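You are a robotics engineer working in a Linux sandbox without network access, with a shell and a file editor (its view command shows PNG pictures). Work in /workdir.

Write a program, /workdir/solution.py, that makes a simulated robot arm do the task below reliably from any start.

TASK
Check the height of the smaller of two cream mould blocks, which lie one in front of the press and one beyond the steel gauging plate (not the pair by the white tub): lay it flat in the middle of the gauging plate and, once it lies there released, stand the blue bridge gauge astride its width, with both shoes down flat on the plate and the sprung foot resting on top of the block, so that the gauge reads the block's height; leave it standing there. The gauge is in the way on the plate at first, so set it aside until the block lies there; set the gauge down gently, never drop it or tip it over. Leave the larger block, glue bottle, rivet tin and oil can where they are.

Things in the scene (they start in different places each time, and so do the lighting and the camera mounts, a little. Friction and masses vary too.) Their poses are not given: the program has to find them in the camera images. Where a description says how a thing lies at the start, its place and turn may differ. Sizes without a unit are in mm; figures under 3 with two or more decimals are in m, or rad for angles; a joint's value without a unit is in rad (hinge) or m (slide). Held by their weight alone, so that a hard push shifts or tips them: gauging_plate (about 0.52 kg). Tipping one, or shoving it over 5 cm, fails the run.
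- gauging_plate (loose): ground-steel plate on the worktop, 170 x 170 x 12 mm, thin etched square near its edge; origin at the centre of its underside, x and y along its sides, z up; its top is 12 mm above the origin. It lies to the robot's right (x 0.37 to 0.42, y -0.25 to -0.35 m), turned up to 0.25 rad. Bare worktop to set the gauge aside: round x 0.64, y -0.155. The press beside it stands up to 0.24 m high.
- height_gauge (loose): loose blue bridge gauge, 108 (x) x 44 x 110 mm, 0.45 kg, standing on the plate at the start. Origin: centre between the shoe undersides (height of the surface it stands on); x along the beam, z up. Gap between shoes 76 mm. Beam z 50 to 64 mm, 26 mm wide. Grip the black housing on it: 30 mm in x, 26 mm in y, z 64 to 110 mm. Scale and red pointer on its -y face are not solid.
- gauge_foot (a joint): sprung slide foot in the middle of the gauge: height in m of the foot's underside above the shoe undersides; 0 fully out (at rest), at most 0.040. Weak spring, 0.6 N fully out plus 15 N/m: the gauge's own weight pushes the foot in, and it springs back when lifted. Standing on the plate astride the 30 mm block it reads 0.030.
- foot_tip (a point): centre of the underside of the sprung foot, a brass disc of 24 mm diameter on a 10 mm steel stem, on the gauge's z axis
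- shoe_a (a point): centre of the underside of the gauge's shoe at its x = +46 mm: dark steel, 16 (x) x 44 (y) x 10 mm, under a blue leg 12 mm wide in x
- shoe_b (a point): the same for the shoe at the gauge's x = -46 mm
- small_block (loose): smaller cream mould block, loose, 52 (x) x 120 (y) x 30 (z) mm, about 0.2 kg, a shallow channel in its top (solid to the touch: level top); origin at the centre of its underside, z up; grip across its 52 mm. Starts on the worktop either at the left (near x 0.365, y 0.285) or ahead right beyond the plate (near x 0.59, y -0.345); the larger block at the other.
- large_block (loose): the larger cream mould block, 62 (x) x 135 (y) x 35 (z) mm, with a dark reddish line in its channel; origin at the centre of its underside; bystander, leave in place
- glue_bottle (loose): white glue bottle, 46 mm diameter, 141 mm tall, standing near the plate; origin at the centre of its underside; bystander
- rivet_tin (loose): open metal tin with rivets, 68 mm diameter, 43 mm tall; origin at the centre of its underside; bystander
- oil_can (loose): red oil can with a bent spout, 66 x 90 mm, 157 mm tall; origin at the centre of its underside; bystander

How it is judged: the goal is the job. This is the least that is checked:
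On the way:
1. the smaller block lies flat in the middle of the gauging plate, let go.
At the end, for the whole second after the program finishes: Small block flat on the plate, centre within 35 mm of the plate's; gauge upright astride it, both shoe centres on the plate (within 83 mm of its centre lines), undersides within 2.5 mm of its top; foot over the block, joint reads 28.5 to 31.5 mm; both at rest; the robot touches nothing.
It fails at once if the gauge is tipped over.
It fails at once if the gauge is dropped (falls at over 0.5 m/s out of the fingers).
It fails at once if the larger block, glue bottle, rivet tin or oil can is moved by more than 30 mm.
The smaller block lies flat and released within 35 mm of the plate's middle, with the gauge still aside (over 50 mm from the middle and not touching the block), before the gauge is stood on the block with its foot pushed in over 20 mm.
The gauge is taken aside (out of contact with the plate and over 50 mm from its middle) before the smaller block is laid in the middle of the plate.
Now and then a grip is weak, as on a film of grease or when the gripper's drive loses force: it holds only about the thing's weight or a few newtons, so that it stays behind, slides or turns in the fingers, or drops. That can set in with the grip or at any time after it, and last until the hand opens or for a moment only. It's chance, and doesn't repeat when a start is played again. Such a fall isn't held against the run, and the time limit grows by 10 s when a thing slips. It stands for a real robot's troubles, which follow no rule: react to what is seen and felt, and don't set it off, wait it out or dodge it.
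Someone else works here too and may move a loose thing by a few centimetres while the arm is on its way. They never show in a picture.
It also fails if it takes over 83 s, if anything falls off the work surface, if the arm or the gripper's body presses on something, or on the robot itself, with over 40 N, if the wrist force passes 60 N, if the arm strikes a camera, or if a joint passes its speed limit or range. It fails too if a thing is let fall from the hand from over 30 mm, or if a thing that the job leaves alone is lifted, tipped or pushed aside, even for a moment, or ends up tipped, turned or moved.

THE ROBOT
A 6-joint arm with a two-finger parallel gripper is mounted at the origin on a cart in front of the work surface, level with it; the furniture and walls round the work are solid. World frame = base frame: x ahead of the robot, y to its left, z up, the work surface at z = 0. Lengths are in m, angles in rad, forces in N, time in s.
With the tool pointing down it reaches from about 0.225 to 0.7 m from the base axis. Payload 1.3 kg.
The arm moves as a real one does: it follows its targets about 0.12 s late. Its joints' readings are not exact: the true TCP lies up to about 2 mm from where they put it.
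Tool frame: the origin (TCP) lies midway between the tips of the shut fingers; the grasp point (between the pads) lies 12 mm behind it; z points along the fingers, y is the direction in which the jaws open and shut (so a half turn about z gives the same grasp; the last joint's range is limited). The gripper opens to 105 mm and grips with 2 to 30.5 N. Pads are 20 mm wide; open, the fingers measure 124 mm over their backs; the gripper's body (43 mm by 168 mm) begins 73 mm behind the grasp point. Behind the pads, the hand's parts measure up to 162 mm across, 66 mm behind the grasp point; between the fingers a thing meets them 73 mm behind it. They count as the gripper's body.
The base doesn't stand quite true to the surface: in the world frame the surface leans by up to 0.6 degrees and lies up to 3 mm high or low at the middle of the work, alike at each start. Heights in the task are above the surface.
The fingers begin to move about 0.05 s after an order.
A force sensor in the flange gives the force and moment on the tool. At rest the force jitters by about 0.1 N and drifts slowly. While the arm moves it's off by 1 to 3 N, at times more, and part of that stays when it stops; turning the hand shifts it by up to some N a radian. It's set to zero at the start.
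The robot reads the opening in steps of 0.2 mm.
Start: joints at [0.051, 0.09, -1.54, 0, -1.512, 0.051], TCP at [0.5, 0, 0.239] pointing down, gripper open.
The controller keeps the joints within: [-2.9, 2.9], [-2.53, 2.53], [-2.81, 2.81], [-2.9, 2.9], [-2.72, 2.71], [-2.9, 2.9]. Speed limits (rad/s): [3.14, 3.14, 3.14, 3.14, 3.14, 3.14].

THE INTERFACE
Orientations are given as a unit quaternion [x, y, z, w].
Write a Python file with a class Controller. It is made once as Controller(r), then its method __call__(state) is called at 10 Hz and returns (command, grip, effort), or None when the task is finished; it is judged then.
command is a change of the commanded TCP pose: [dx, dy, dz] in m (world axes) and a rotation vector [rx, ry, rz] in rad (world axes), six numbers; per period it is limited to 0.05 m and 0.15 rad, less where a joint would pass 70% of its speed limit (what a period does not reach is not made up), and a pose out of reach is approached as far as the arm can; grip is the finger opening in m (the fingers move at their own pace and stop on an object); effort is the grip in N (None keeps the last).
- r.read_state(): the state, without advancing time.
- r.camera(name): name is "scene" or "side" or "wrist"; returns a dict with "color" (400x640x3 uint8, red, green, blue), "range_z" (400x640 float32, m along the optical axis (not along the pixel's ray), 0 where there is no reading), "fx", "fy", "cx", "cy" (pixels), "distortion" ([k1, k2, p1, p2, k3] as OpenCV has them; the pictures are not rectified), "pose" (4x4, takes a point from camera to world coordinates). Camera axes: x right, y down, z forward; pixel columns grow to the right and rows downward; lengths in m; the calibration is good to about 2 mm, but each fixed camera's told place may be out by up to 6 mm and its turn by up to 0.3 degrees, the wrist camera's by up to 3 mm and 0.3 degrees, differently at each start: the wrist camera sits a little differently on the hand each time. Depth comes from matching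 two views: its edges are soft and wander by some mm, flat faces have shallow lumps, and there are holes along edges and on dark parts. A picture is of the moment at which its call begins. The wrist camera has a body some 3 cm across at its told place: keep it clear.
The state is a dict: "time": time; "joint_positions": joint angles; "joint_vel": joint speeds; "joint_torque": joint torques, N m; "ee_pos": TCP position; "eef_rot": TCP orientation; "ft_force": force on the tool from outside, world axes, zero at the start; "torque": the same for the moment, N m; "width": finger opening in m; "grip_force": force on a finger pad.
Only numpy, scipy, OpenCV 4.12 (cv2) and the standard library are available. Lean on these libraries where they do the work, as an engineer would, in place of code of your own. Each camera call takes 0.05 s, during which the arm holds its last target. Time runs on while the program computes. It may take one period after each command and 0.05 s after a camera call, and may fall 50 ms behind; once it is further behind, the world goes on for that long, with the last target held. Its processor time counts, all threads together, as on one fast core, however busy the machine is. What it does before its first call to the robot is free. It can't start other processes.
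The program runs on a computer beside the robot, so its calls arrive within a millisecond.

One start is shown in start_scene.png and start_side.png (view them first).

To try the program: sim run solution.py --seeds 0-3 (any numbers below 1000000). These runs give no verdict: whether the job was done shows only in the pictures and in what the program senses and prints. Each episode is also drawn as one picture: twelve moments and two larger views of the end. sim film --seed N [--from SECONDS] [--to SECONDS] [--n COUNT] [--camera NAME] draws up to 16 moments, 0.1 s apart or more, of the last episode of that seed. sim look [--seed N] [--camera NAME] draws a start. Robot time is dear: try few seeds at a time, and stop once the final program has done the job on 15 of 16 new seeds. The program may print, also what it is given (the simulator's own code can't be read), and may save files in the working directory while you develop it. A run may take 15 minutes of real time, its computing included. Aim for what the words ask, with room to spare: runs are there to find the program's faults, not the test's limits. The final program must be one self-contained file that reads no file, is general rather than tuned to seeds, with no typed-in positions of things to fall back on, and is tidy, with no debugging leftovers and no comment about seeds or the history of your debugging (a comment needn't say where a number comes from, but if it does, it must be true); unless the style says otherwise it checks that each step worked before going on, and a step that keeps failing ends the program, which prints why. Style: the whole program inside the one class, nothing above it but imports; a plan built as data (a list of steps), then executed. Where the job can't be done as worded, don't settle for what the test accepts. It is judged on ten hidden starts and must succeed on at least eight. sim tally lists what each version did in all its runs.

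View /workdir/start_scene.png

View /workdir/start_side.png

```bash
cd /workdir; ls -la; sim --help; sim run --help; sim look --help; sim film --help; nproc; python3 -c "import matplotlib; print(1)"
```

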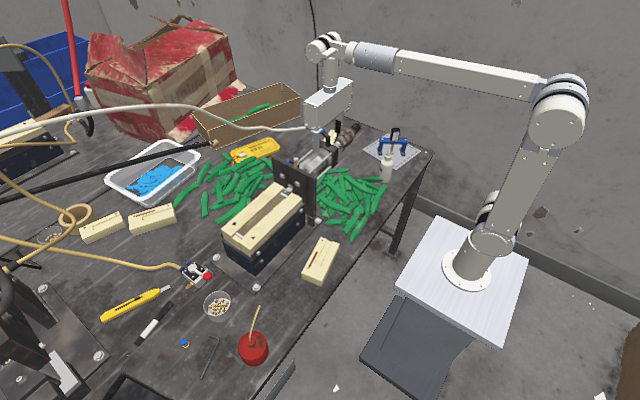

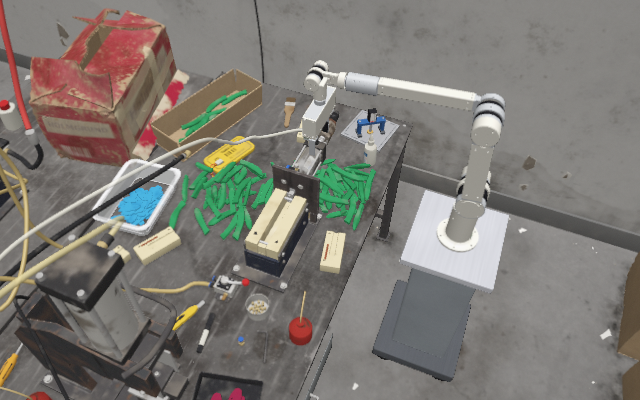

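```text
total 792
drwxr-xr-x  3 agent agent   4096 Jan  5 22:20 .
drwxr-xr-x 23 root  root    4096 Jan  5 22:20 ..
drwxr-xr-x  2 agent agent   4096 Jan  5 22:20 pics
-rw-r--r--  1 agent agent 415351 Jan  1  1970 start_scene.png
-rw-r--r--  1 agent agent 380233 Jan  1  1970 start_side.png
usage: sim [-h] {run,look,film,tally} ...

positional arguments:
  {run,look,film,tally}

options:
  -h, --help            show this help message and exit
usage: sim run [-h] [--seeds SEEDS] [--film] program

positional arguments:
  program

options:
  -h, --help     show this help message and exit
  --seeds SEEDS
  --film
usage: sim look [-h] [--seed SEED] [--camera CAMERA]

options:
  -h, --help       show this help message and exit
  --seed SEED
  --camera CAMERA
usage: sim film [-h] [--seed SEED] [--from START] [--to STOP] [--n N]
                [--camera CAMERA]

options:
  -h, --help       show this help message and exit
  --seed SEED
  --from START
  --to STOP
  --n N
  --camera CAMERA
4
Traceback (most recent call last):
  File "<string>", line 1, in <module>
    import matplotlib; print(1)
    ^^^^^^^^^^^^^^^^^
ModuleNotFoundError: No module named 'matplotlib'
```

```bash
cd /workdir; mkdir -p d; cat > e0.py <<'E'
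import numpy as np, pickle, cv2
class Controller:
    def __init__(s,r): s.r=r
    def __call__(s,st):
        np.set_printoptions(precision=4,suppress=True)
        print(st)
        o={}
        for n in ('scene','side','wrist'):
            c=s.r.camera(n);o[n]=c
            print(n,{k:v for k,v in c.items() if k not in('color','range_z')})
            cv2.imwrite(f'/workdir/d/{n}.png',c['color'][...,::-1])
        pickle.dump((st,o),open('/workdir/d/start.pkl','wb'))
        return None
E
sim run e0.py --seeds 0; ls d pics; sim look --seed 1 --camera wrist
```

```text
seed 0: ran (1.45 s)
  peaks (forces smoothed over 0.04 s; joint_speed as a share of its limit): {'wrist_N': 0.02, 'joint_speed': 0.0}
  printed:
    {'time': 0.0, 'joint_positions': array([ 0.0505,  0.0909, -1.5419,  0.0001, -1.5115,  0.0505]), 'joint_vel': array([ 0.0018, -0.0008, -0.0032, -0.0017, -0.0008,  0.0001]), 'joint_torque': array([ 0.0387, -9.2608,  8.238 , -0.3309, -0.0112,  0.0016]), 'ee_pos': array([0.4993, 0.    , 0.2372]), 'eef_rot': array([ 1.    ,  0.    , -0.0014,  0.    ]), 'ft_force': array([0., 0., 0.]), 'torque': array([-0.0001, -0.0008,  0.0005]), 'grip_force': 0.0, 'width': 0.10509399999999999}
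    scene {'fx': 316.3917256002441, 'fy': 316.3917256002441, 'cx': 316.95290211133397, 'cy': 198.08270644109516, 'distortion': array([-0.0264,  0.    ,  0.    ,  0.    ,  0.    ]), 'pose': array([[-0.8505, -0.3724,  0.3715,  0.0719],
           [-0.5257,  0.6273, -0.5746,  0.6327],
           [-0.019 , -0.684 , -0.7293,  0.7935],
           [ 0.    ,  0.    ,  0.    ,  1.    ]])}
    side {'fx': 538.4103326605317, 'fy': 538.4103326605317, 'cx': 314.5804037683144, 'cy': 190.46145978335613, 'distortion': array([-0.0507,  0.    ,  0.    ,  0.    ,  0.    ]), 'pose': array([[-0.936 , -0.2558,  0.2418,  0.0282],
           [-0.3518,  0.7019, -0.6193,  1.1659],
           [-0.0113, -0.6647, -0.747 ,  1.3974],
           [ 0.    ,  0.    ,  0.    ,  1.    ]])}
    wrist {'fx': 281.14742321512006, 'fy': 281.14742321512006, 'cx': 317.17819210523476, 'cy': 202.1884220834631, 'distortion': array([-0.0081,  0.    ,  0.    ,  0.    ,  0.    ]), 'pose': array([[-0.0004, -0.9667, -0.2559,  0.5659],
           [-1.    ,  0.    ,  0.0014,  0.0106],
           [-0.0013,  0.2559, -0.9667,  0.3824],
           [ 0.    ,  0.    ,  0.    ,  1.    ]])}
1 run
d:
scene.png
side.png
start.pkl
wrist.png

pics:
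picture: /workdir/pics/look_1.png
```

View /workdir/pics/look_1.png

View /workdir/d/wrist.png

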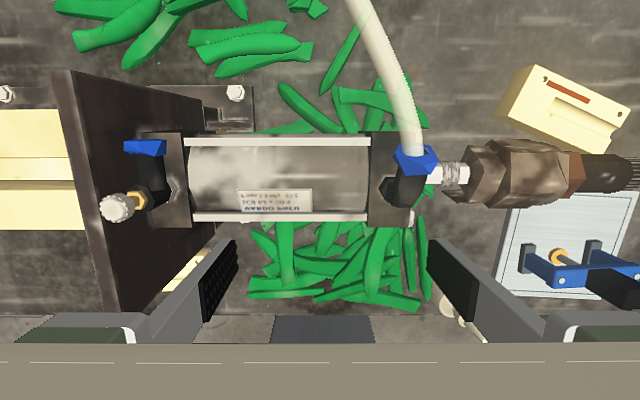

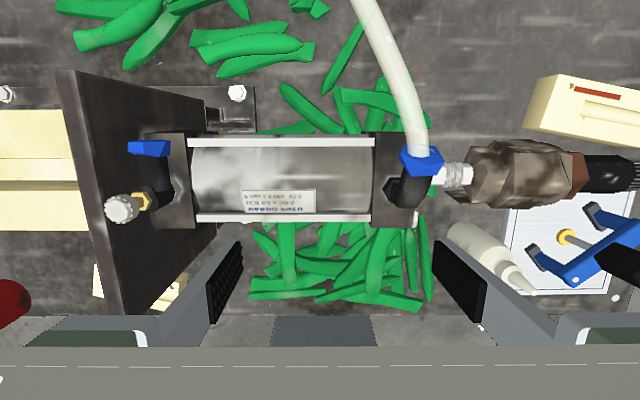

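```bash
cd /workdir; cat > e1.py <<'E'
import numpy as np, pickle, cv2, os, time
from scipy.spatial.transform import Rotation as R
class Controller:
    def __init__(s,r):
        s.r=r; s.g=s.run(); s.log=[]
    def __call__(s,st):
        s.st=st; s.log.append(st)
        return next(s.g,None)
    def go(s,p,yaw=0):
        p=np.array(p); n=int(max(np.linalg.norm(p-s.p)/0.02,abs(yaw-s.yaw)/.1))+1
        d=(p-s.p)/n; dy=(yaw-s.yaw)/n
        for i in range(n): yield np.r_[d,0,0,dy],0.105,None
        s.p=p; s.yaw=yaw
        for i in range(6): yield np.zeros(6),0.105,None
        print(p,s.st['ee_pos'],s.st['eef_rot'],s.st['joint_positions'],s.st['ft_force'])
    def run(s):
        np.set_printoptions(precision=4,suppress=True)
        s.p=s.st['ee_pos'].copy(); s.yaw=0
        o=[(s.st,s.r.camera(n)) for n in('scene','side','wrist')]
        yield from s.go([.5,0,.31])
        for p,y in (([.38,.28,.31],0),([.38,.28,.2],0),([.38,.28,.31],0),([.40,-.3,.31],0),([.4,-.3,.21],0),([.4,-.3,.31],0),([.6,-.27,.31],0)):
            yield from s.go(p,y)
            o.append((s.st,s.r.camera('wrist')))
        k='%.0f'%(o[0][1]['fx']*1000)
        print(k)
        pickle.dump((o,s.log),open(f'/workdir/d/s{k}.pkl','wb'))
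E
sim run e1.py --seeds 0-3; ls d pics
```

```text
seed 0: ran (15.1 s)
  peaks (forces smoothed over 0.04 s; joint_speed as a share of its limit): {'wrist_N': 1.23, 'joint_speed': 0.3}
  printed:
    [0.5  0.   0.31] [0.5004 0.0001 0.3109] [ 1.      0.     -0.0004 -0.    ] [ 0.0505  0.0964 -1.3792  0.0001 -1.6667  0.0505] [ 0.1991  0.1524 -0.2473]
    [0.38 0.28 0.31] [0.3807 0.2797 0.3113] [ 1.     -0.0002 -0.0001  0.    ] [ 0.6871  0.0101 -1.468   0.0001 -1.6638  0.6876] [ 0.2405 -0.0806  0.0742]
    [0.38 0.28 0.2 ] [0.3809 0.2802 0.2015] [ 1.      0.      0.0002 -0.0002] [ 0.6876  0.0187 -1.6931  0.0001 -1.4292  0.6876] [ 0.1744  0.2997 -0.0193]
    [0.38 0.28 0.31] [0.3806 0.2799 0.3106] [ 1.      0.     -0.0005  0.0004] [ 0.6876  0.0109 -1.4686 -0.     -1.6634  0.6876] [ 0.0441  0.0291 -0.4199]
    [ 0.4  -0.3   0.31] [ 0.4007 -0.2996  0.3115] [1.     0.0003 0.     0.0002] [-0.5915  0.0953 -1.3793 -0.0003 -1.6668 -0.5922] [-0.3185  0.2243 -0.1252]
    [ 0.4  -0.3   0.21] [ 0.4008 -0.3001  0.2116] [1.     0.     0.0001 0.0002] [-0.5922  0.0994 -1.5876 -0.0003 -1.4542 -0.5922] [-0.3166  0.154   0.3957]
    [ 0.4  -0.3   0.31] [ 0.4005 -0.3     0.3109] [ 1.     -0.     -0.0003 -0.0002] [-0.5924  0.0962 -1.3795 -0.0001 -1.6667 -0.5924] [ 0.2651  0.0791 -0.304 ]
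    [ 0.6  -0.27  0.31] [ 0.6004 -0.2701  0.3114] [ 1.     -0.0001  0.     -0.0002] [-0.3846  0.6577 -0.6722  0.0003 -1.8118 -0.3843] [-0.5607  0.0561  0.0039]
    316392
seed 1: ran (15.1 s)
  peaks (forces smoothed over 0.04 s; joint_speed as a share of its limit): {'wrist_N': 1.23, 'joint_speed': 0.3}
  printed:
    [0.5  0.   0.31] [0.5004 0.0001 0.3109] [ 1.      0.     -0.0004 -0.    ] [ 0.0505  0.0964 -1.3792  0.0001 -1.6668  0.0505] [-0.1503  0.2738 -0.1881]
    [0.38 0.28 0.31] [0.3807 0.2797 0.3113] [ 1.     -0.0002 -0.0001  0.    ] [ 0.6871  0.0101 -1.4679  0.0001 -1.6638  0.6876] [-0.1146 -0.308   0.2078]
    [0.38 0.28 0.2 ] [0.3809 0.2802 0.2016] [ 1.      0.      0.0002 -0.0002] [ 0.6876  0.0187 -1.6931  0.0001 -1.4293  0.6876] [ 0.2842  0.0294 -0.013 ]
    [0.38 0.28 0.31] [0.3806 0.2799 0.3106] [ 1.      0.     -0.0005  0.0004] [ 0.6876  0.0109 -1.4686 -0.     -1.6634  0.6876] [-0.0464  0.1053 -0.0833]
    [ 0.4  -0.3   0.31] [ 0.4007 -0.2996  0.3115] [1.     0.0003 0.     0.0002] [-0.5915  0.0953 -1.3792 -0.0003 -1.6668 -0.5922] [0.1261 0.3404 0.0038]
    [ 0.4  -0.3   0.21] [ 0.4008 -0.3001  0.2116] [1.     0.     0.0001 0.0002] [-0.5922  0.0994 -1.5875 -0.0002 -1.4542 -0.5922] [0.3685 0.3292 0.1813]
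    [ 0.4  -0.3   0.31] [ 0.4005 -0.3     0.3109] [ 1.     -0.     -0.0003 -0.0002] [-0.5924  0.0962 -1.3795 -0.     -1.6667 -0.5924] [ 0.4527 -0.4867 -0.5051]
    [ 0.6  -0.27  0.31] [ 0.6004 -0.2702  0.3114] [ 1.     -0.0001  0.     -0.0002] [-0.3846  0.6578 -0.6721  0.0003 -1.8118 -0.3843] [0.2399 0.0585 0.124 ]
    316392
seed 2: ran (15.1 s)
  peaks (forces smoothed over 0.04 s; joint_speed as a share of its limit): {'wrist_N': 1.23, 'joint_speed': 0.3}
  printed:
    [0.5  0.   0.31] [0.5004 0.0001 0.3109] [ 1.      0.     -0.0004 -0.    ] [ 0.0505  0.0964 -1.3792  0.0001 -1.6668  0.0505] [-0.2509 -0.6601  0.6004]
    [0.38 0.28 0.31] [0.3807 0.2797 0.3113] [ 1.     -0.0003 -0.0001  0.    ] [ 0.687   0.0101 -1.468   0.0001 -1.6638  0.6875] [ 0.3284 -0.6698  0.0483]
    [0.38 0.28 0.2 ] [0.3809 0.2802 0.2015] [ 1.      0.      0.0002 -0.0002] [ 0.6876  0.0187 -1.6931  0.0001 -1.4292  0.6876] [0.2913 0.0403 0.61  ]
    [0.38 0.28 0.31] [0.3806 0.2799 0.3106] [ 1.      0.     -0.0005  0.0004] [ 0.6876  0.0109 -1.4686 -0.     -1.6634  0.6876] [-0.1956 -0.5442  0.0857]
    [ 0.4  -0.3   0.31] [ 0.4006 -0.2997  0.3115] [ 1.      0.0003 -0.      0.0003] [-0.5915  0.0953 -1.3792 -0.0005 -1.6668 -0.5922] [ 0.0596 -0.1051 -0.07  ]
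    [ 0.4  -0.3   0.21] [ 0.4009 -0.3001  0.2116] [1.     0.     0.0002 0.0002] [-0.5922  0.0994 -1.5875 -0.0001 -1.4542 -0.5922] [ 0.3218  0.011  -0.1428]
    [ 0.4  -0.3   0.31] [ 0.4005 -0.3     0.3109] [ 1.     -0.     -0.0003 -0.0002] [-0.5925  0.0962 -1.3795  0.0001 -1.6667 -0.5924] [ 0.3351 -0.1988  0.0425]
    [ 0.6  -0.27  0.31] [ 0.6003 -0.2702  0.3114] [ 1.     -0.0002 -0.     -0.    ] [-0.3847  0.6578 -0.6721  0.0001 -1.8118 -0.3843] [ 0.0213 -0.2067 -0.0984]
    316392
seed 3: ran (15.1 s)
  peaks (forces smoothed over 0.04 s; joint_speed as a share of its limit): {'wrist_N': 1.23, 'joint_speed': 0.3}; upsets: ['small_block was moved 25 mm at 10.2 s']
  printed:
    [0.5  0.   0.31] [0.5004 0.0001 0.3109] [ 1.      0.     -0.0004 -0.    ] [ 0.0505  0.0964 -1.3792  0.0001 -1.6668  0.0505] [-0.1395 -0.0139 -0.7041]
    [0.38 0.28 0.31] [0.3807 0.2797 0.3113] [ 1.     -0.0003 -0.0001  0.    ] [ 0.687   0.0101 -1.4679  0.0001 -1.6638  0.6876] [ 0.0592 -0.4066 -0.4622]
    [0.38 0.28 0.2 ] [0.3809 0.2802 0.2016] [ 1.      0.      0.0002 -0.0002] [ 0.6876  0.0187 -1.6931  0.0001 -1.4292  0.6876] [-0.1856 -0.3813  0.1562]
    [0.38 0.28 0.31] [0.3806 0.2799 0.3106] [ 1.      0.     -0.0005  0.0004] [ 0.6876  0.0109 -1.4686 -0.0001 -1.6634  0.6876] [ 0.2568 -0.0304 -0.6826]
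    [ 0.4  -0.3   0.31] [ 0.4006 -0.2997  0.3115] [ 1.      0.0003 -0.      0.0003] [-0.5915  0.0953 -1.3792 -0.0005 -1.6668 -0.5922] [-0.243  -0.2581 -0.0629]
    [ 0.4  -0.3   0.21] [ 0.4009 -0.3001  0.2116] [1.     0.     0.0002 0.0002] [-0.5922  0.0994 -1.5875 -0.0001 -1.4542 -0.5922] [-0.0991 -0.1095 -0.6414]
    [ 0.4  -0.3   0.31] [ 0.4005 -0.3     0.3109] [ 1.     -0.     -0.0003 -0.0002] [-0.5925  0.0962 -1.3795 -0.     -1.6667 -0.5924] [ 0.1679  0.1128 -0.6564]
    [ 0.6  -0.27  0.31] [ 0.6004 -0.2702  0.3114] [ 1.     -0.0001  0.     -0.0002] [-0.3847  0.6578 -0.6721  0.0003 -1.8118 -0.3843] [-0.2524 -0.3592 -0.2263]
    316392
seed 0 drawn, picture: /workdir/pics/film_5_0.png
seed 1 drawn, picture: /workdir/pics/film_5_1.png
seed 2 drawn, picture: /workdir/pics/film_5_2.png
seed 3 drawn, picture: /workdir/pics/film_5_3.png
4 run
d:
s316392.pkl
scene.png
side.png
start.pkl
wrist.png

pics:
film_5_0.png
film_5_1.png
film_5_2.png
film_5_3.png
look_1.png
```

```bash
cd /workdir; cat > u.py <<'E'
import numpy as np,cv2,pickle
np.set_printoptions(precision=4,suppress=True,linewidth=200)
def cloud(c):
    h,w=c['range_z'].shape
    K=np.array([[c['fx'],0,c['cx']],[0,c['fy'],c['cy']],[0,0,1]])
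    uv=np.stack(np.meshgrid(np.arange(w),np.arange(h)),-1).reshape(-1,1,2).astype(np.float32)
    n=cv2.undistortPoints(uv,K,np.array(c['distortion'])).reshape(h,w,2)
    z=c['range_z'];P=np.dstack([n*z[...,None],z])
    W=P@c['pose'][:3,:3].T+c['pose'][:3,3]; W[z<=0]=np.nan
    return W
E
cat > a1.py <<'E'
from u import *
o,log=pickle.load(open('d/s316392.pkl','rb'))
rows=[]
for i in (3,4,6,7,9):
    st,c=o[i];W=cloud(c)
    z=cv2.applyColorMap(np.clip((np.nan_to_num(W[...,2])+.01)/.13*255,0,255).astype(np.uint8),cv2.COLORMAP_TURBO);z[c['range_z']<=0]=0
    rows.append(np.hstack([c['color'][...,::-1],z]))
cv2.imwrite('d/v1.png',np.vstack(rows[:2]));cv2.imwrite('d/v2.png',np.vstack(rows[2:]))
H=np.full((700,1100),-1.);C=np.zeros((700,1100,3),np.uint8)
for st,c in o[2:]:
    W=cloud(c).reshape(-1,3);col=c['color'].reshape(-1,3)
    d=W-st['ee_pos']
    m=np.isfinite(W[:,0])&~((abs(d[:,0])<.04)&(abs(d[:,1])<.1)&(d[:,2]>-.01));W=W[m];col=col[m]
    k=np.argsort(W[:,2]);W=W[k];col=col[k]
    r=((.85-W[:,0])*1000).astype(int);q=((.55-W[:,1])*1000).astype(int)
    m=(r>=0)&(r<700)&(q>=0)&(q<1100);r,q,W,col=r[m],q[m],W[m],col[m]
    m=W[:,2]>H[r,q];H[r[m],q[m]]=W[m,2];C[r[m],q[m]]=col[m,::-1]
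z=cv2.applyColorMap(np.clip(H/.3*255,0,255).astype(np.uint8),cv2.COLORMAP_TURBO)
for I in(z,C):
  for x in np.arange(.2,.85,.1): cv2.line(I,(0,int((.85-x)*1000)),(1100,int((.85-x)*1000)),(200,200,200),1);cv2.putText(I,'%.1f'%x,(0,int((.85-x)*1000)),0,.5,(255,255,255))
  for y in np.arange(-.5,.55,.1): cv2.line(I,(int((.55-y)*1000),0),(int((.55-y)*1000),700),(200,200,200),1);cv2.putText(I,'%.1f'%y,(int((.55-y)*1000),15),0,.5,(255,255,255))
cv2.imwrite('d/map.png',np.vstack([C,z]))
print((H[100:600,200:1000].reshape(25,20,40,20).max((1,3))*100).round().astype(int))
E
python3 a1.py
```

View /workdir/d/map.png

View /workdir/d/v1.png

View /workdir/d/v2.png

View /workdir/pics/film_5_2.png

```text
[[-100 -100 -100 -100 -100 -100    1    3    4    4    5    5    5    5    1    3    4    4    1    0    0    0    0    0    0    0    0    0    0    0    1    1    1    1    1    1    1    0    0
     0]
 [   0    1    1    0    1 -100    2    3    4    4    5    5    5    5    5    4    5    4    0    0    0    0    0    0    0    0    0    0    0    0    1    1    0    0    0    0    0    0    0
     0]
 [   0    1    1    1    2    2    3    4    4    3    3    4    4    1    2    5    5    2    4    2    4    0    0    0    0    0    0    0    3    2    1    0    0    0    0    0    0    0    0
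     0]
 [   0    0    2    2    2    3    3    4    5    7    8   10    2   14   17   19   21   21    1    4    5    3    0    0    0    0    0    0    3    3    3    3    1    0    0    0    0    0    0
     0]
 [   0    0    1    2    2    2    2    2    3    5    3    3    3   14   18   19   21   22    2    6    5    3    0    0    0    0    0    3    3    3    3    3    3    3    2    0    0    0    0
     0]
 [   1    2    4    2    0    2    3    4    6    5    3    3    3    3   18   19   21   23   23    5    4    6    2    0    0    0    0    3    3    3    3    3    3    3    3    1    0    0    0
     0]
 [   2    3    5    4   10   12    4   11    6    2    3    2    4    4    4   19   21   23   24   21    6    3    5    1    0    0    0    0    1    3    3    3    3    3    2    0    0    0    0
     0]
 [   8    8    7    7    1   11   14   16   20   22   23   12   13   15   17   19   21   23   24   24   15   11    6    3    2   39    2   29   30    1    1    3    3    3   30    0   37   36    0
     0]
 [  14   14   12   14   14   14   15   17   20   22   23   11   13   10   11   15   19   22   24   24   21    8    9    9   37   36   26   30   30    6    0    0    0   30   30   30   34   35   33
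     0]
 [  14   14   14   14   14   15   15   17   20   22   23   22   22   19   18   19   20   22   23   24   24   13   34   34   16   32   30   33   33   12   11    1   33    0   31   33   33   32    0
    32]
 [  14   14   14   14   14   14   15   16   20   22   23   24   23   21   19   18   20   21   22   24   24   32   16   29   20   29   28   31   16   31   16   13   32    9    5   32    5   17   30
    28]
 [  14   14   14   14   14   14   15   17   20   22   23   24   24   21   18   18   19   20   22   23   23   17   24   25   26   18   26   17   17   30   16   14   29   29    0    0    0    2   12
    27]
 [  14   14   14   14   14   14   15   18   19   22   23   31   32   21   23   18   18   19   23   20   24   23   30   29   17   22   17   16   27   14   14   13   27   27    9    6    5    0    0
     0]
 [  14   14   14   14   14   14   15   16   20   22   23   30   28   22   22   16   16   16   17   17   23   22   27   28   26   12   12   12   10    8    6    6    6   25   25    4    5    3    1
     5]
 [  12   12   12   12   12   12   12   12   26   27   27   25   23   15   25   21   13   14   14   18   21   24   19   24   16   18   25    3   22    5    4    4    3    7    8    7    5    1    1
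     4]
 [   6    4    6    7    1    1    1   25   19   22   23   22   19   15   25   25   11    7    7    5   24   24    6    5   13   21   21    2   20    3    2    1    1    8    8    8    6    4    2
     1]
 [   3    4    5    7    0    0   15    0   20   18   19   14   15   13   23    8   10   11   11    7   22   23   12   11    8   21    8    3    1   18    1    1    1    7   12   12   12    5    3
     1]
 [   3    3    6    7   10   19    7    7    3   16    3   10    4    4   20    8   10   19   10   20   20    6    5   10   11   14   38   39   30   30   17    1   15    2   12   30   28   37   36
     3]
 [  30    4    6    3    3    6   30   30   37   36    1    3    6    7    7    6    7    7    5    7    7    6    7    7   13   37   36   35   30   30    1    1   14   12   13   30   27   34   35
    25]
 [  30    4    4    4    4    3   29   30   35   35   35   33    3   16    5    6    5   15    5    6    7    6   15    7   32   33   32   32   33   33    5   33   33    1   33   29   33   31   32
    32]
 [  33    3   22   34   33    6   34   33   19   32   30   31   31   12    3    3    3    4    5    5    6   13    5   31   29   23   27   18   32    0    5   32   31   32   31   20   32   30    6
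    28]
 [  32    1   21   32   21   32   32   32   31   16   29   27   28   10    2    2    3    3    3    3   27   28   29   16    5   19    3   30   30    0    1   30   29    1   30   30   19   30   28
     2]
 [  29    1   29   30   28   29   30   30   30   28   10   27   14    0   27    0    0    1    8   23   26   24    2   12   18    4   25   19    6    0    1    1    1   27   28   27   17   18   28
    26]
 [   0    0    0   28   28    0    0   17    0   26   26    5   24   23   11   24   23   22   19   21    0    0   21   16    1    3   22    1    5    0    0   25    0   25    0    1    1    0    0
    22]
 [  -2   -4   13   -3   -4   -3   24   -4   -3    3   24   22   -3    2   14   -2   20   -2   18   -2   -2   17   18   -2   -2   21   22   -2   -2   -3   -3   -2   -2   22   -2   -2   22   22   -3
     2]]
```

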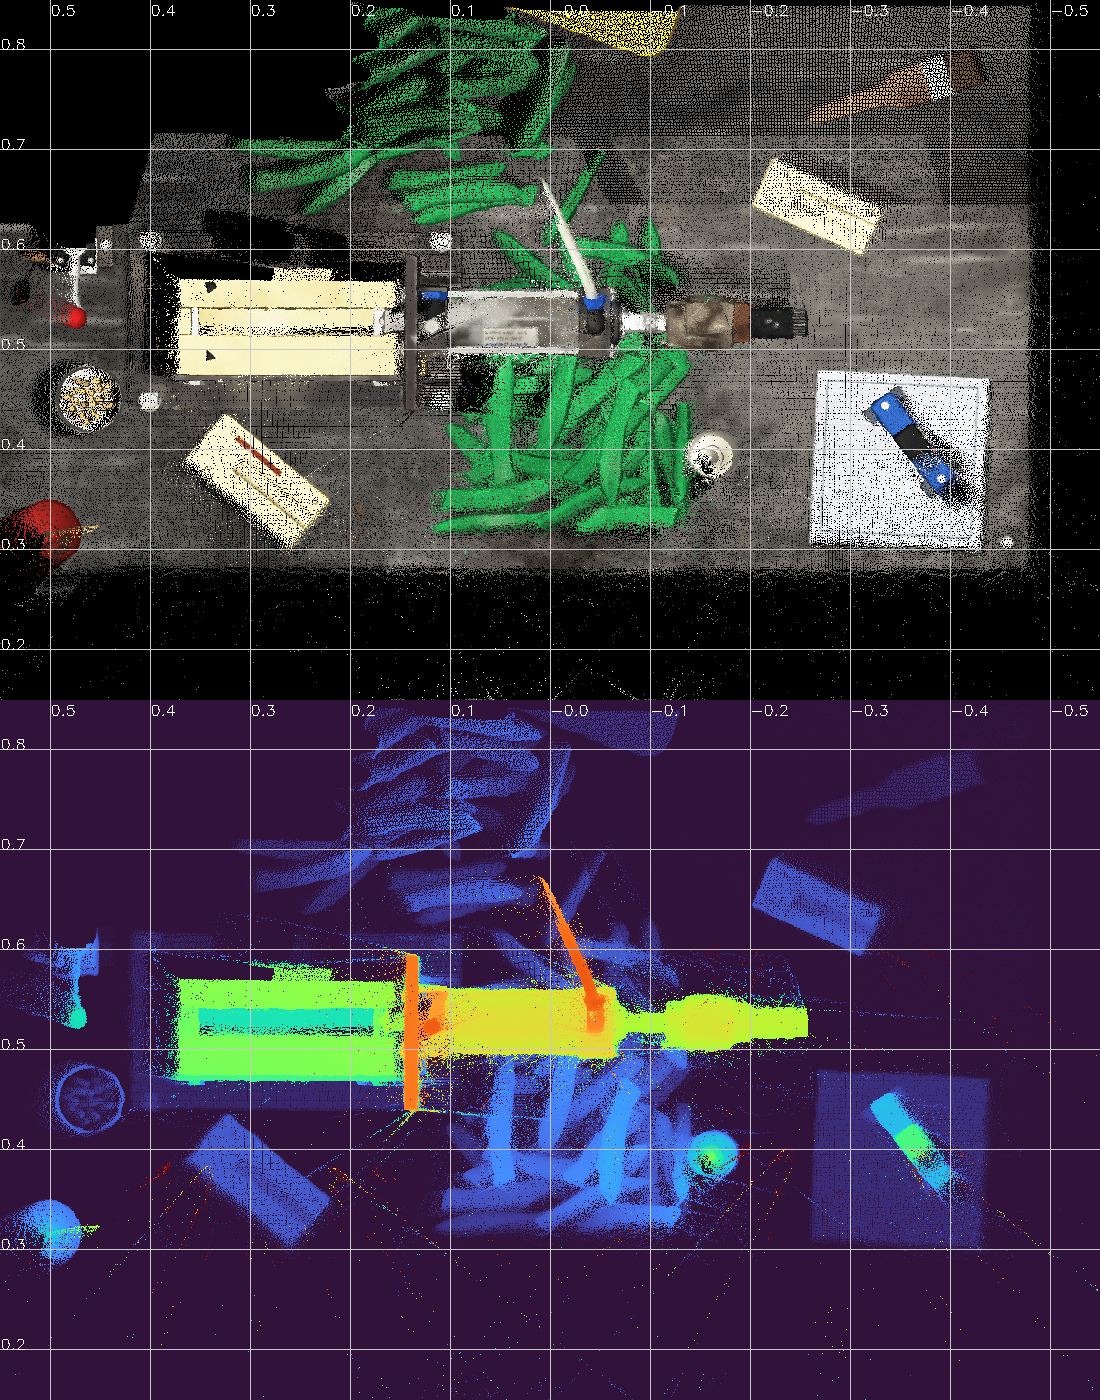

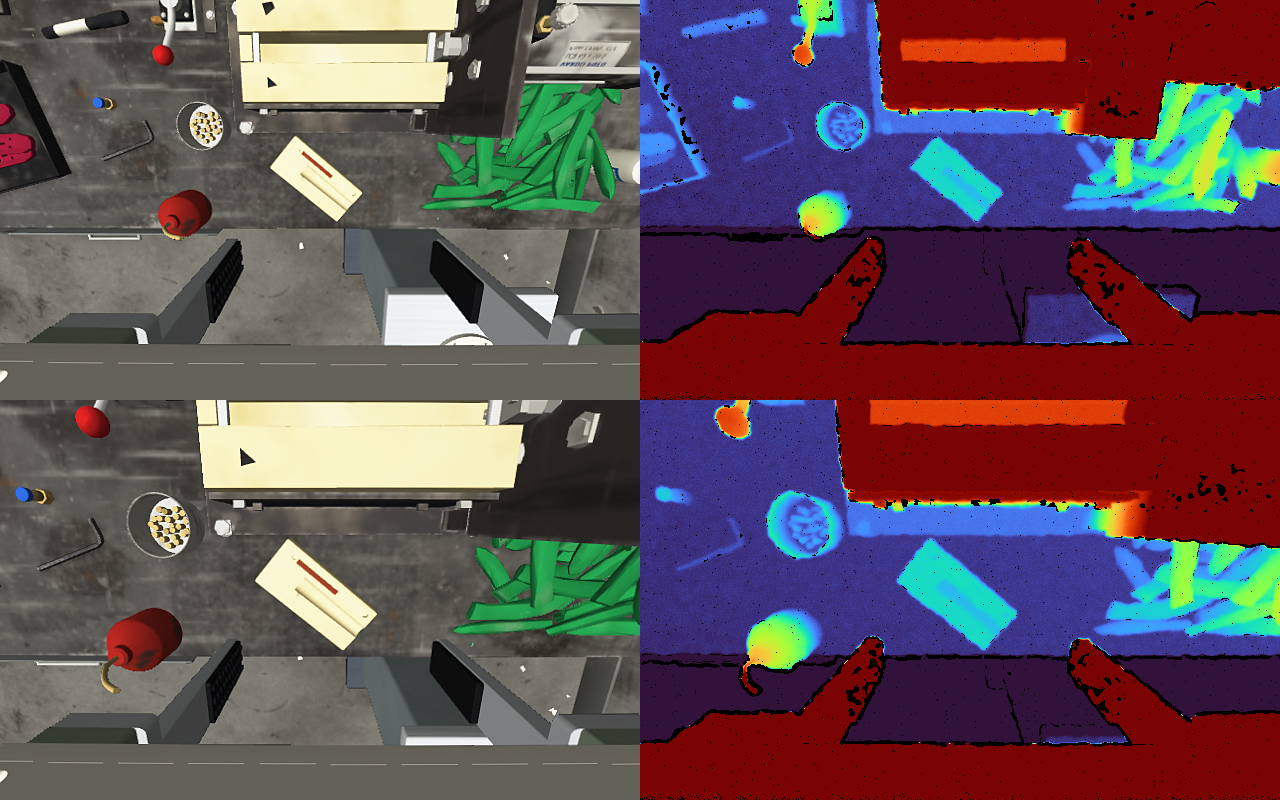

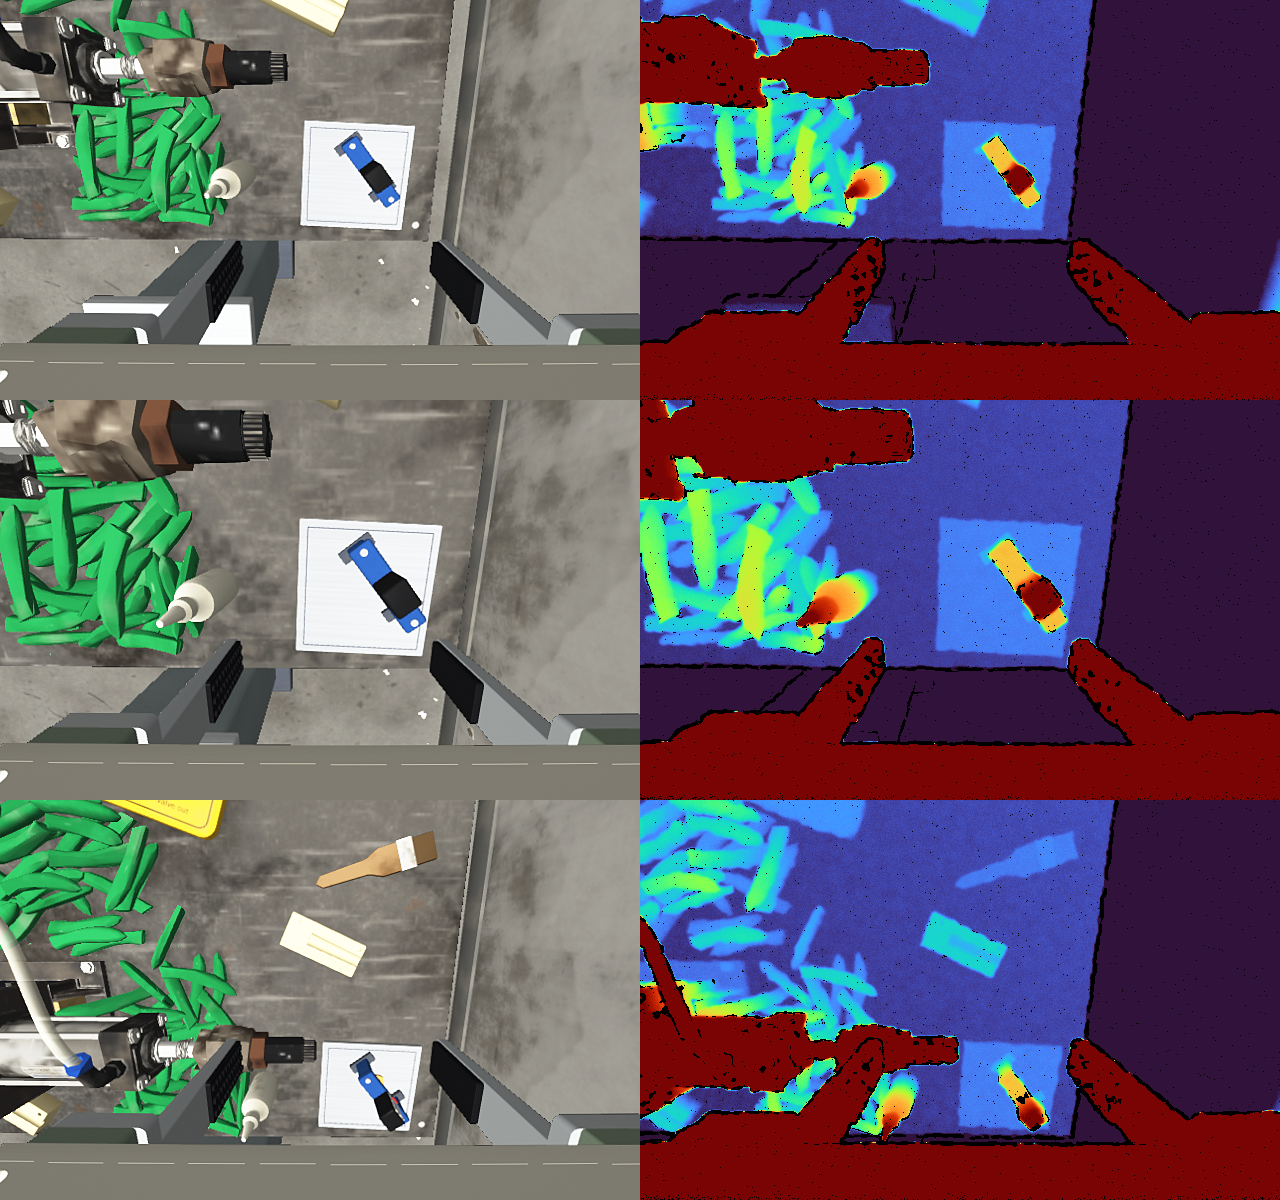

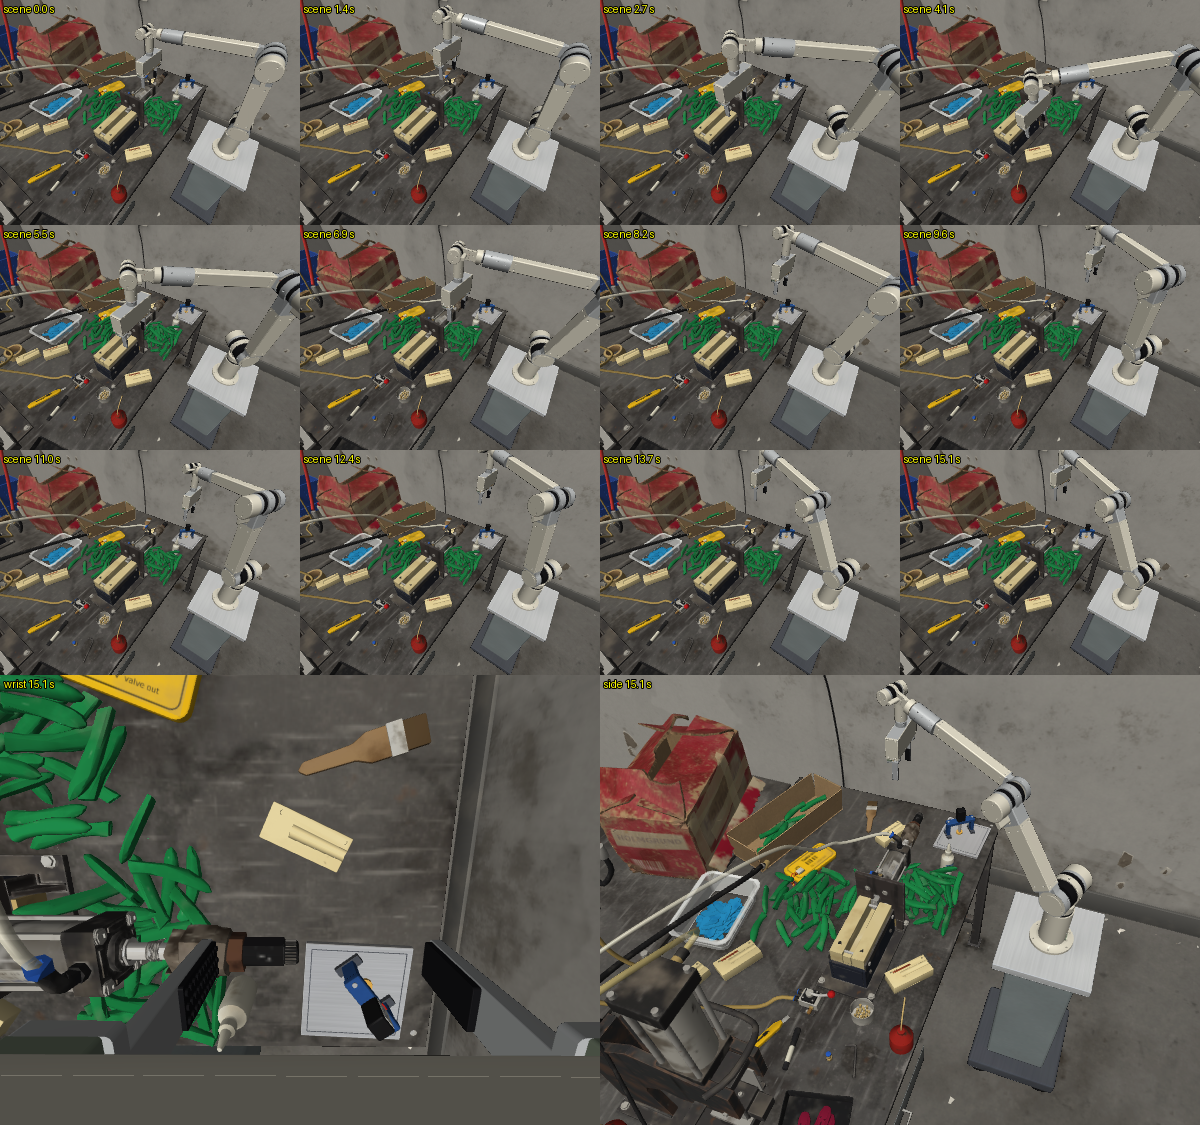

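```bash
cd /workdir; python3 - <<'E'
s=open('e1.py').read()
s=s.replace("(([.38,.28,.31],0),([.38,.28,.2],0),([.38,.28,.31],0),([.40,-.3,.31],0),([.4,-.3,.21],0),([.4,-.3,.31],0),([.6,-.27,.31],0))","(([.59,-.25,.29],0),([.42,-.3,.27],0))")
s=s.replace("[.5,0,.31]","[.5,0,.29]").replace("range(6)","range(4)").replace("'%.0f'%(o[0][1]['fx']*1000)","'%.0f'%(o[0][1]['pose'][0,3]*1e7)").replace("d/s{k}","d/t{k}").replace("        print(p,","        0 and print(p,")
open('e2.py','w').write(s)
E
sim run e2.py --seeds 4-15 | grep -v -e drawn -e printed
cat > a2.py <<'E'
from u import *
import glob
T=[]
for f in sorted(glob.glob('d/t*.pkl')):
  o,log=pickle.load(open(f,'rb'))
  H=np.full((250,560),-1.);C=np.zeros((250,560,3),np.uint8)
  for j,(st,c) in enumerate(o):
    if j==2: continue
    W=cloud(c);col=c['color']
    if j<2: W=cv2.resize(W,None,fx=2,fy=2);col=cv2.resize(col,None,fx=2,fy=2)
    W=W.reshape(-1,3);col=col.reshape(-1,3)
    m=np.isfinite(W[:,0])&(W[:,2]<.235)&(W[:,2]>-.02)&((W[:,1]>0)==(j<2));W=W[m];col=col[m]
    k=np.argsort(W[:,2]);W=W[k];col=col[k]
    r=((.75-W[:,0])*500).astype(int);q=((.56-W[:,1])*500).astype(int)
    m=(r>=0)&(r<250)&(q>=0)&(q<560);r,q,W,col=r[m],q[m],W[m],col[m]
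    m=W[:,2]>H[r,q];H[r[m],q[m]]=W[m,2];C[r[m],q[m]]=col[m,::-1]
  cv2.putText(C,f,(0,15),0,.5,(0,255,255));T.append(C)
cv2.imwrite('d/map.png',np.vstack([np.hstack(T[i:i+3]) for i in range(0,12,3)]))
E
python3 a2.py
```

View /workdir/d/map.png

```text
seed 4: ran (5.35 s)
  peaks (forces smoothed over 0.04 s; joint_speed as a share of its limit): {'wrist_N': 1.07, 'joint_speed': 0.25}
    826733
seed 5: ran (5.35 s)
  peaks (forces smoothed over 0.04 s; joint_speed as a share of its limit): {'wrist_N': 1.07, 'joint_speed': 0.25}
    769107
seed 6: ran (5.35 s)
  peaks (forces smoothed over 0.04 s; joint_speed as a share of its limit): {'wrist_N': 1.07, 'joint_speed': 0.25}
    894067
seed 7: ran (5.35 s)
  peaks (forces smoothed over 0.04 s; joint_speed as a share of its limit): {'wrist_N': 1.07, 'joint_speed': 0.25}
    587184
seed 8: ran (5.35 s)
  peaks (forces smoothed over 0.04 s; joint_speed as a share of its limit): {'wrist_N': 1.07, 'joint_speed': 0.25}
    566377
seed 9: ran (5.35 s)
  peaks (forces smoothed over 0.04 s; joint_speed as a share of its limit): {'wrist_N': 1.07, 'joint_speed': 0.25}
    690675
seed 10: ran (5.35 s)
  peaks (forces smoothed over 0.04 s; joint_speed as a share of its limit): {'wrist_N': 1.07, 'joint_speed': 0.25}
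    587485
seed 11: ran (5.35 s)
  peaks (forces smoothed over 0.04 s; joint_speed as a share of its limit): {'wrist_N': 1.07, 'joint_speed': 0.25}
    591364
seed 12: ran (5.35 s)
  peaks (forces smoothed over 0.04 s; joint_speed as a share of its limit): {'wrist_N': 1.07, 'joint_speed': 0.25}
    874733
seed 13: ran (5.35 s)
  peaks (forces smoothed over 0.04 s; joint_speed as a share of its limit): {'wrist_N': 1.07, 'joint_speed': 0.25}
    773975
seed 14: ran (5.35 s)
  peaks (forces smoothed over 0.04 s; joint_speed as a share of its limit): {'wrist_N': 1.07, 'joint_speed': 0.25}
    775154
seed 15: ran (5.35 s)
  peaks (forces smoothed over 0.04 s; joint_speed as a share of its limit): {'wrist_N': 1.07, 'joint_speed': 0.25}
    530802
12 run
```

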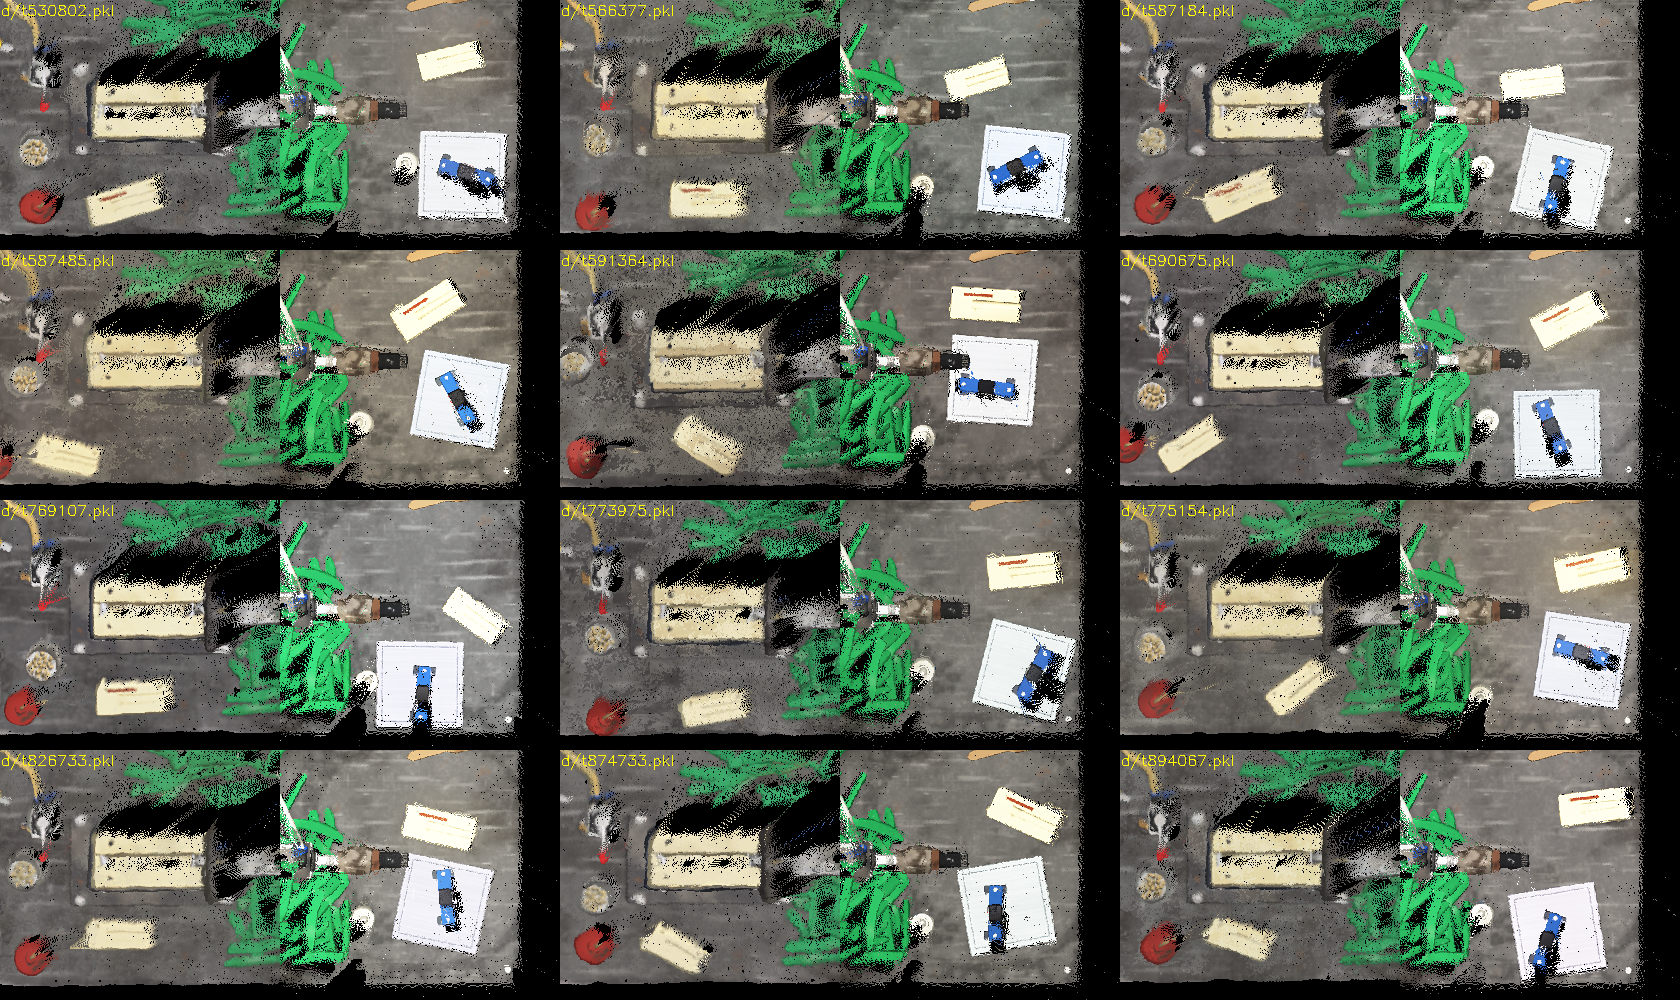

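```bash
cd /workdir; cat > a3.py <<'E'
from u import *
import glob
o,log=pickle.load(open('d/s316392.pkl','rb'))
q=np.array([s['joint_positions'] for s in log]);p=np.array([s['ee_pos'] for s in log])
r=p[:,0]*np.cos(q[:,0])+p[:,1]*np.sin(q[:,0])
from scipy.optimize import least_squares
def f(a): return np.r_[a[0]+a[2]*np.sin(q[:,1]+a[4])+a[3]*np.sin(q[:,1]-q[:,2]+a[5])-r,a[1]+a[2]*np.cos(q[:,1]+a[4])+a[3]*np.cos(q[:,1]-q[:,2]+a[5])-p[:,2]]
s=least_squares(f,[0,0,.4,.4,0,0]);print(s.x,abs(s.fun).max())
a=s.x
for z in(0,.05,.1,.15,.2,.25,.3): print(z,a[0]+np.sqrt((a[2]+a[3])**2-(z-a[1])**2))
W=cloud(o[6][1]);m=(W[...,2]>.02)&(W[...,1]<-.48);Wm=W[m]
for x in np.arange(.1,.7,.1): print('wall',x,np.median(Wm[abs(Wm[:,0]-x)<.02,1]))
for f in sorted(glob.glob('d/t*.pkl')):
  o,log=pickle.load(open(f,'rb'));c=o[3][1];W=cloud(c);hsv=cv2.cvtColor(c['color'],cv2.COLOR_RGB2HSV)
  m=(abs(W[...,2])<.007)&(W[...,0]>.56);A=np.c_[W[m][:,:2]-[.55,-.3],np.ones(m.sum())];pl=np.linalg.lstsq(A,W[m][:,2],rcond=None)[0]
  b=(W[...,2]>.025)&(W[...,2]<.04)&(W[...,1]<-.22)&(W[...,1]>-.46)&(W[...,0]>.5)
  g=(hsv[...,0]>100)&(hsv[...,0]<120)&(hsv[...,1]>100)&(W[...,2]>.07)&(W[...,2]<.08)
  P=(W[...,2]>.008)&(W[...,2]<.018)&(W[...,1]<-.22)&(W[...,0]<.55)
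  print(f,pl,np.std(A@pl-W[m][:,2]).round(4),np.median(hsv[m],0),np.median(hsv[b],0),np.median(W[b][:,2]).round(4),np.median(hsv[g],0),np.median(hsv[P],0),np.median(W[P][:,2]).round(4))
E
python3 a3.py
```

```text
[ 0.     -0.0569  0.3283  0.4702  0.      0.0079] 0.002755270068847626
0 0.7964728356794425
0.05 0.7913151808304648
0.1 0.7829370563394736
0.15 0.7712335143764486
0.2 0.7560501392379911
0.25 0.7371719412571234
0.3 0.7143060309176693
wall 0.1 nan
wall 0.2 -0.517887147950084
wall 0.30000000000000004 -0.49904500278052594
wall 0.4 nan
wall 0.5 nan
wall 0.6 nan
d/t530802.pkl [-0.0004 -0.0007  0.0027] 0.0011 [ 18.  23. 123.] [ 29.  22. 254.] 0.0322 [109. 160. 210.] [110.   3. 245.] 0.0146
d/t566377.pkl [ 0.0028 -0.0047  0.0024] 0.0012 [ 35.  14. 121.] [ 30.  14. 254.] 0.0314 [108. 194. 211.] [105.  10. 252.] 0.014
d/t587184.pkl [ 0.0005 -0.0027  0.0007] 0.0014 [ 18.  20. 136.] [ 30.  10. 255.] 0.03 [107. 182. 236.] [ 90.   2. 244.] 0.0124
d/t587485.pkl [ 0.0035  0.0006 -0.0009] 0.0014 [ 19.  41. 133.] [ 30.  18. 255.] 0.0326 [105. 179. 240.] [102.   4. 246.] 0.0106
d/t591364.pkl [ 0.0014 -0.0049  0.0003] 0.0017 [ 15.  31. 113.] [ 28.  26. 254.] 0.0335 [108. 184. 219.] [ 10.   1. 245.] 0.0119
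d/t690675.pkl [ 0.0062 -0.0032  0.0015] 0.0012 [ 19.  20. 129.] [ 28.  18. 255.] 0.0352 [109. 158. 223.] [103.   7. 245.] 0.012
d/t769107.pkl [ 0.0036 -0.0008 -0.002 ] 0.0018 [ 24.   6. 135.] [ 30.   8. 255.] 0.0279 [107. 184. 246.] [120.   7. 250.] 0.0093
d/t773975.pkl [ 0.0064 -0.0048  0.0034] 0.0011 [ 19.  21. 117.] [ 28.  26. 254.] 0.0373 [109. 178. 205.] [ 83.   5. 245.] 0.0146
d/t775154.pkl [ 0.0046 -0.0004  0.0015] 0.0012 [ 18.  35. 135.] [ 28.  19. 255.] 0.0351 [108. 155. 232.] [115.   6. 247.] 0.0128
d/t826733.pkl [ 0.002   0.0001 -0.002 ] 0.0018 [ 20.  19. 137.] [ 30.  11. 255.] 0.0316 [106. 161. 241.] [125.   6. 247.] 0.0096
d/t874733.pkl [ 0.0031 -0.0001  0.0011] 0.0012 [ 18.  22. 118.] [ 29.  23. 254.] 0.0349 [108. 189. 199.] [ 83.   4. 246.] 0.0126
d/t894067.pkl [ 0.0025 -0.0007  0.0012] 0.0012 [ 13.  19. 127.] [ 28.  17. 255.] 0.0351 [109. 186. 204.] [138.   5. 248.] 0.0127
numpy/_core/fromnumeric.py:3860: RuntimeWarning: Mean of empty slice.
  return _methods._mean(a, axis=axis, dtype=dtype,
numpy/_core/_methods.py:144: RuntimeWarning: invalid value encountered in scalar divide
  ret = ret.dtype.type(ret / rcount)
```

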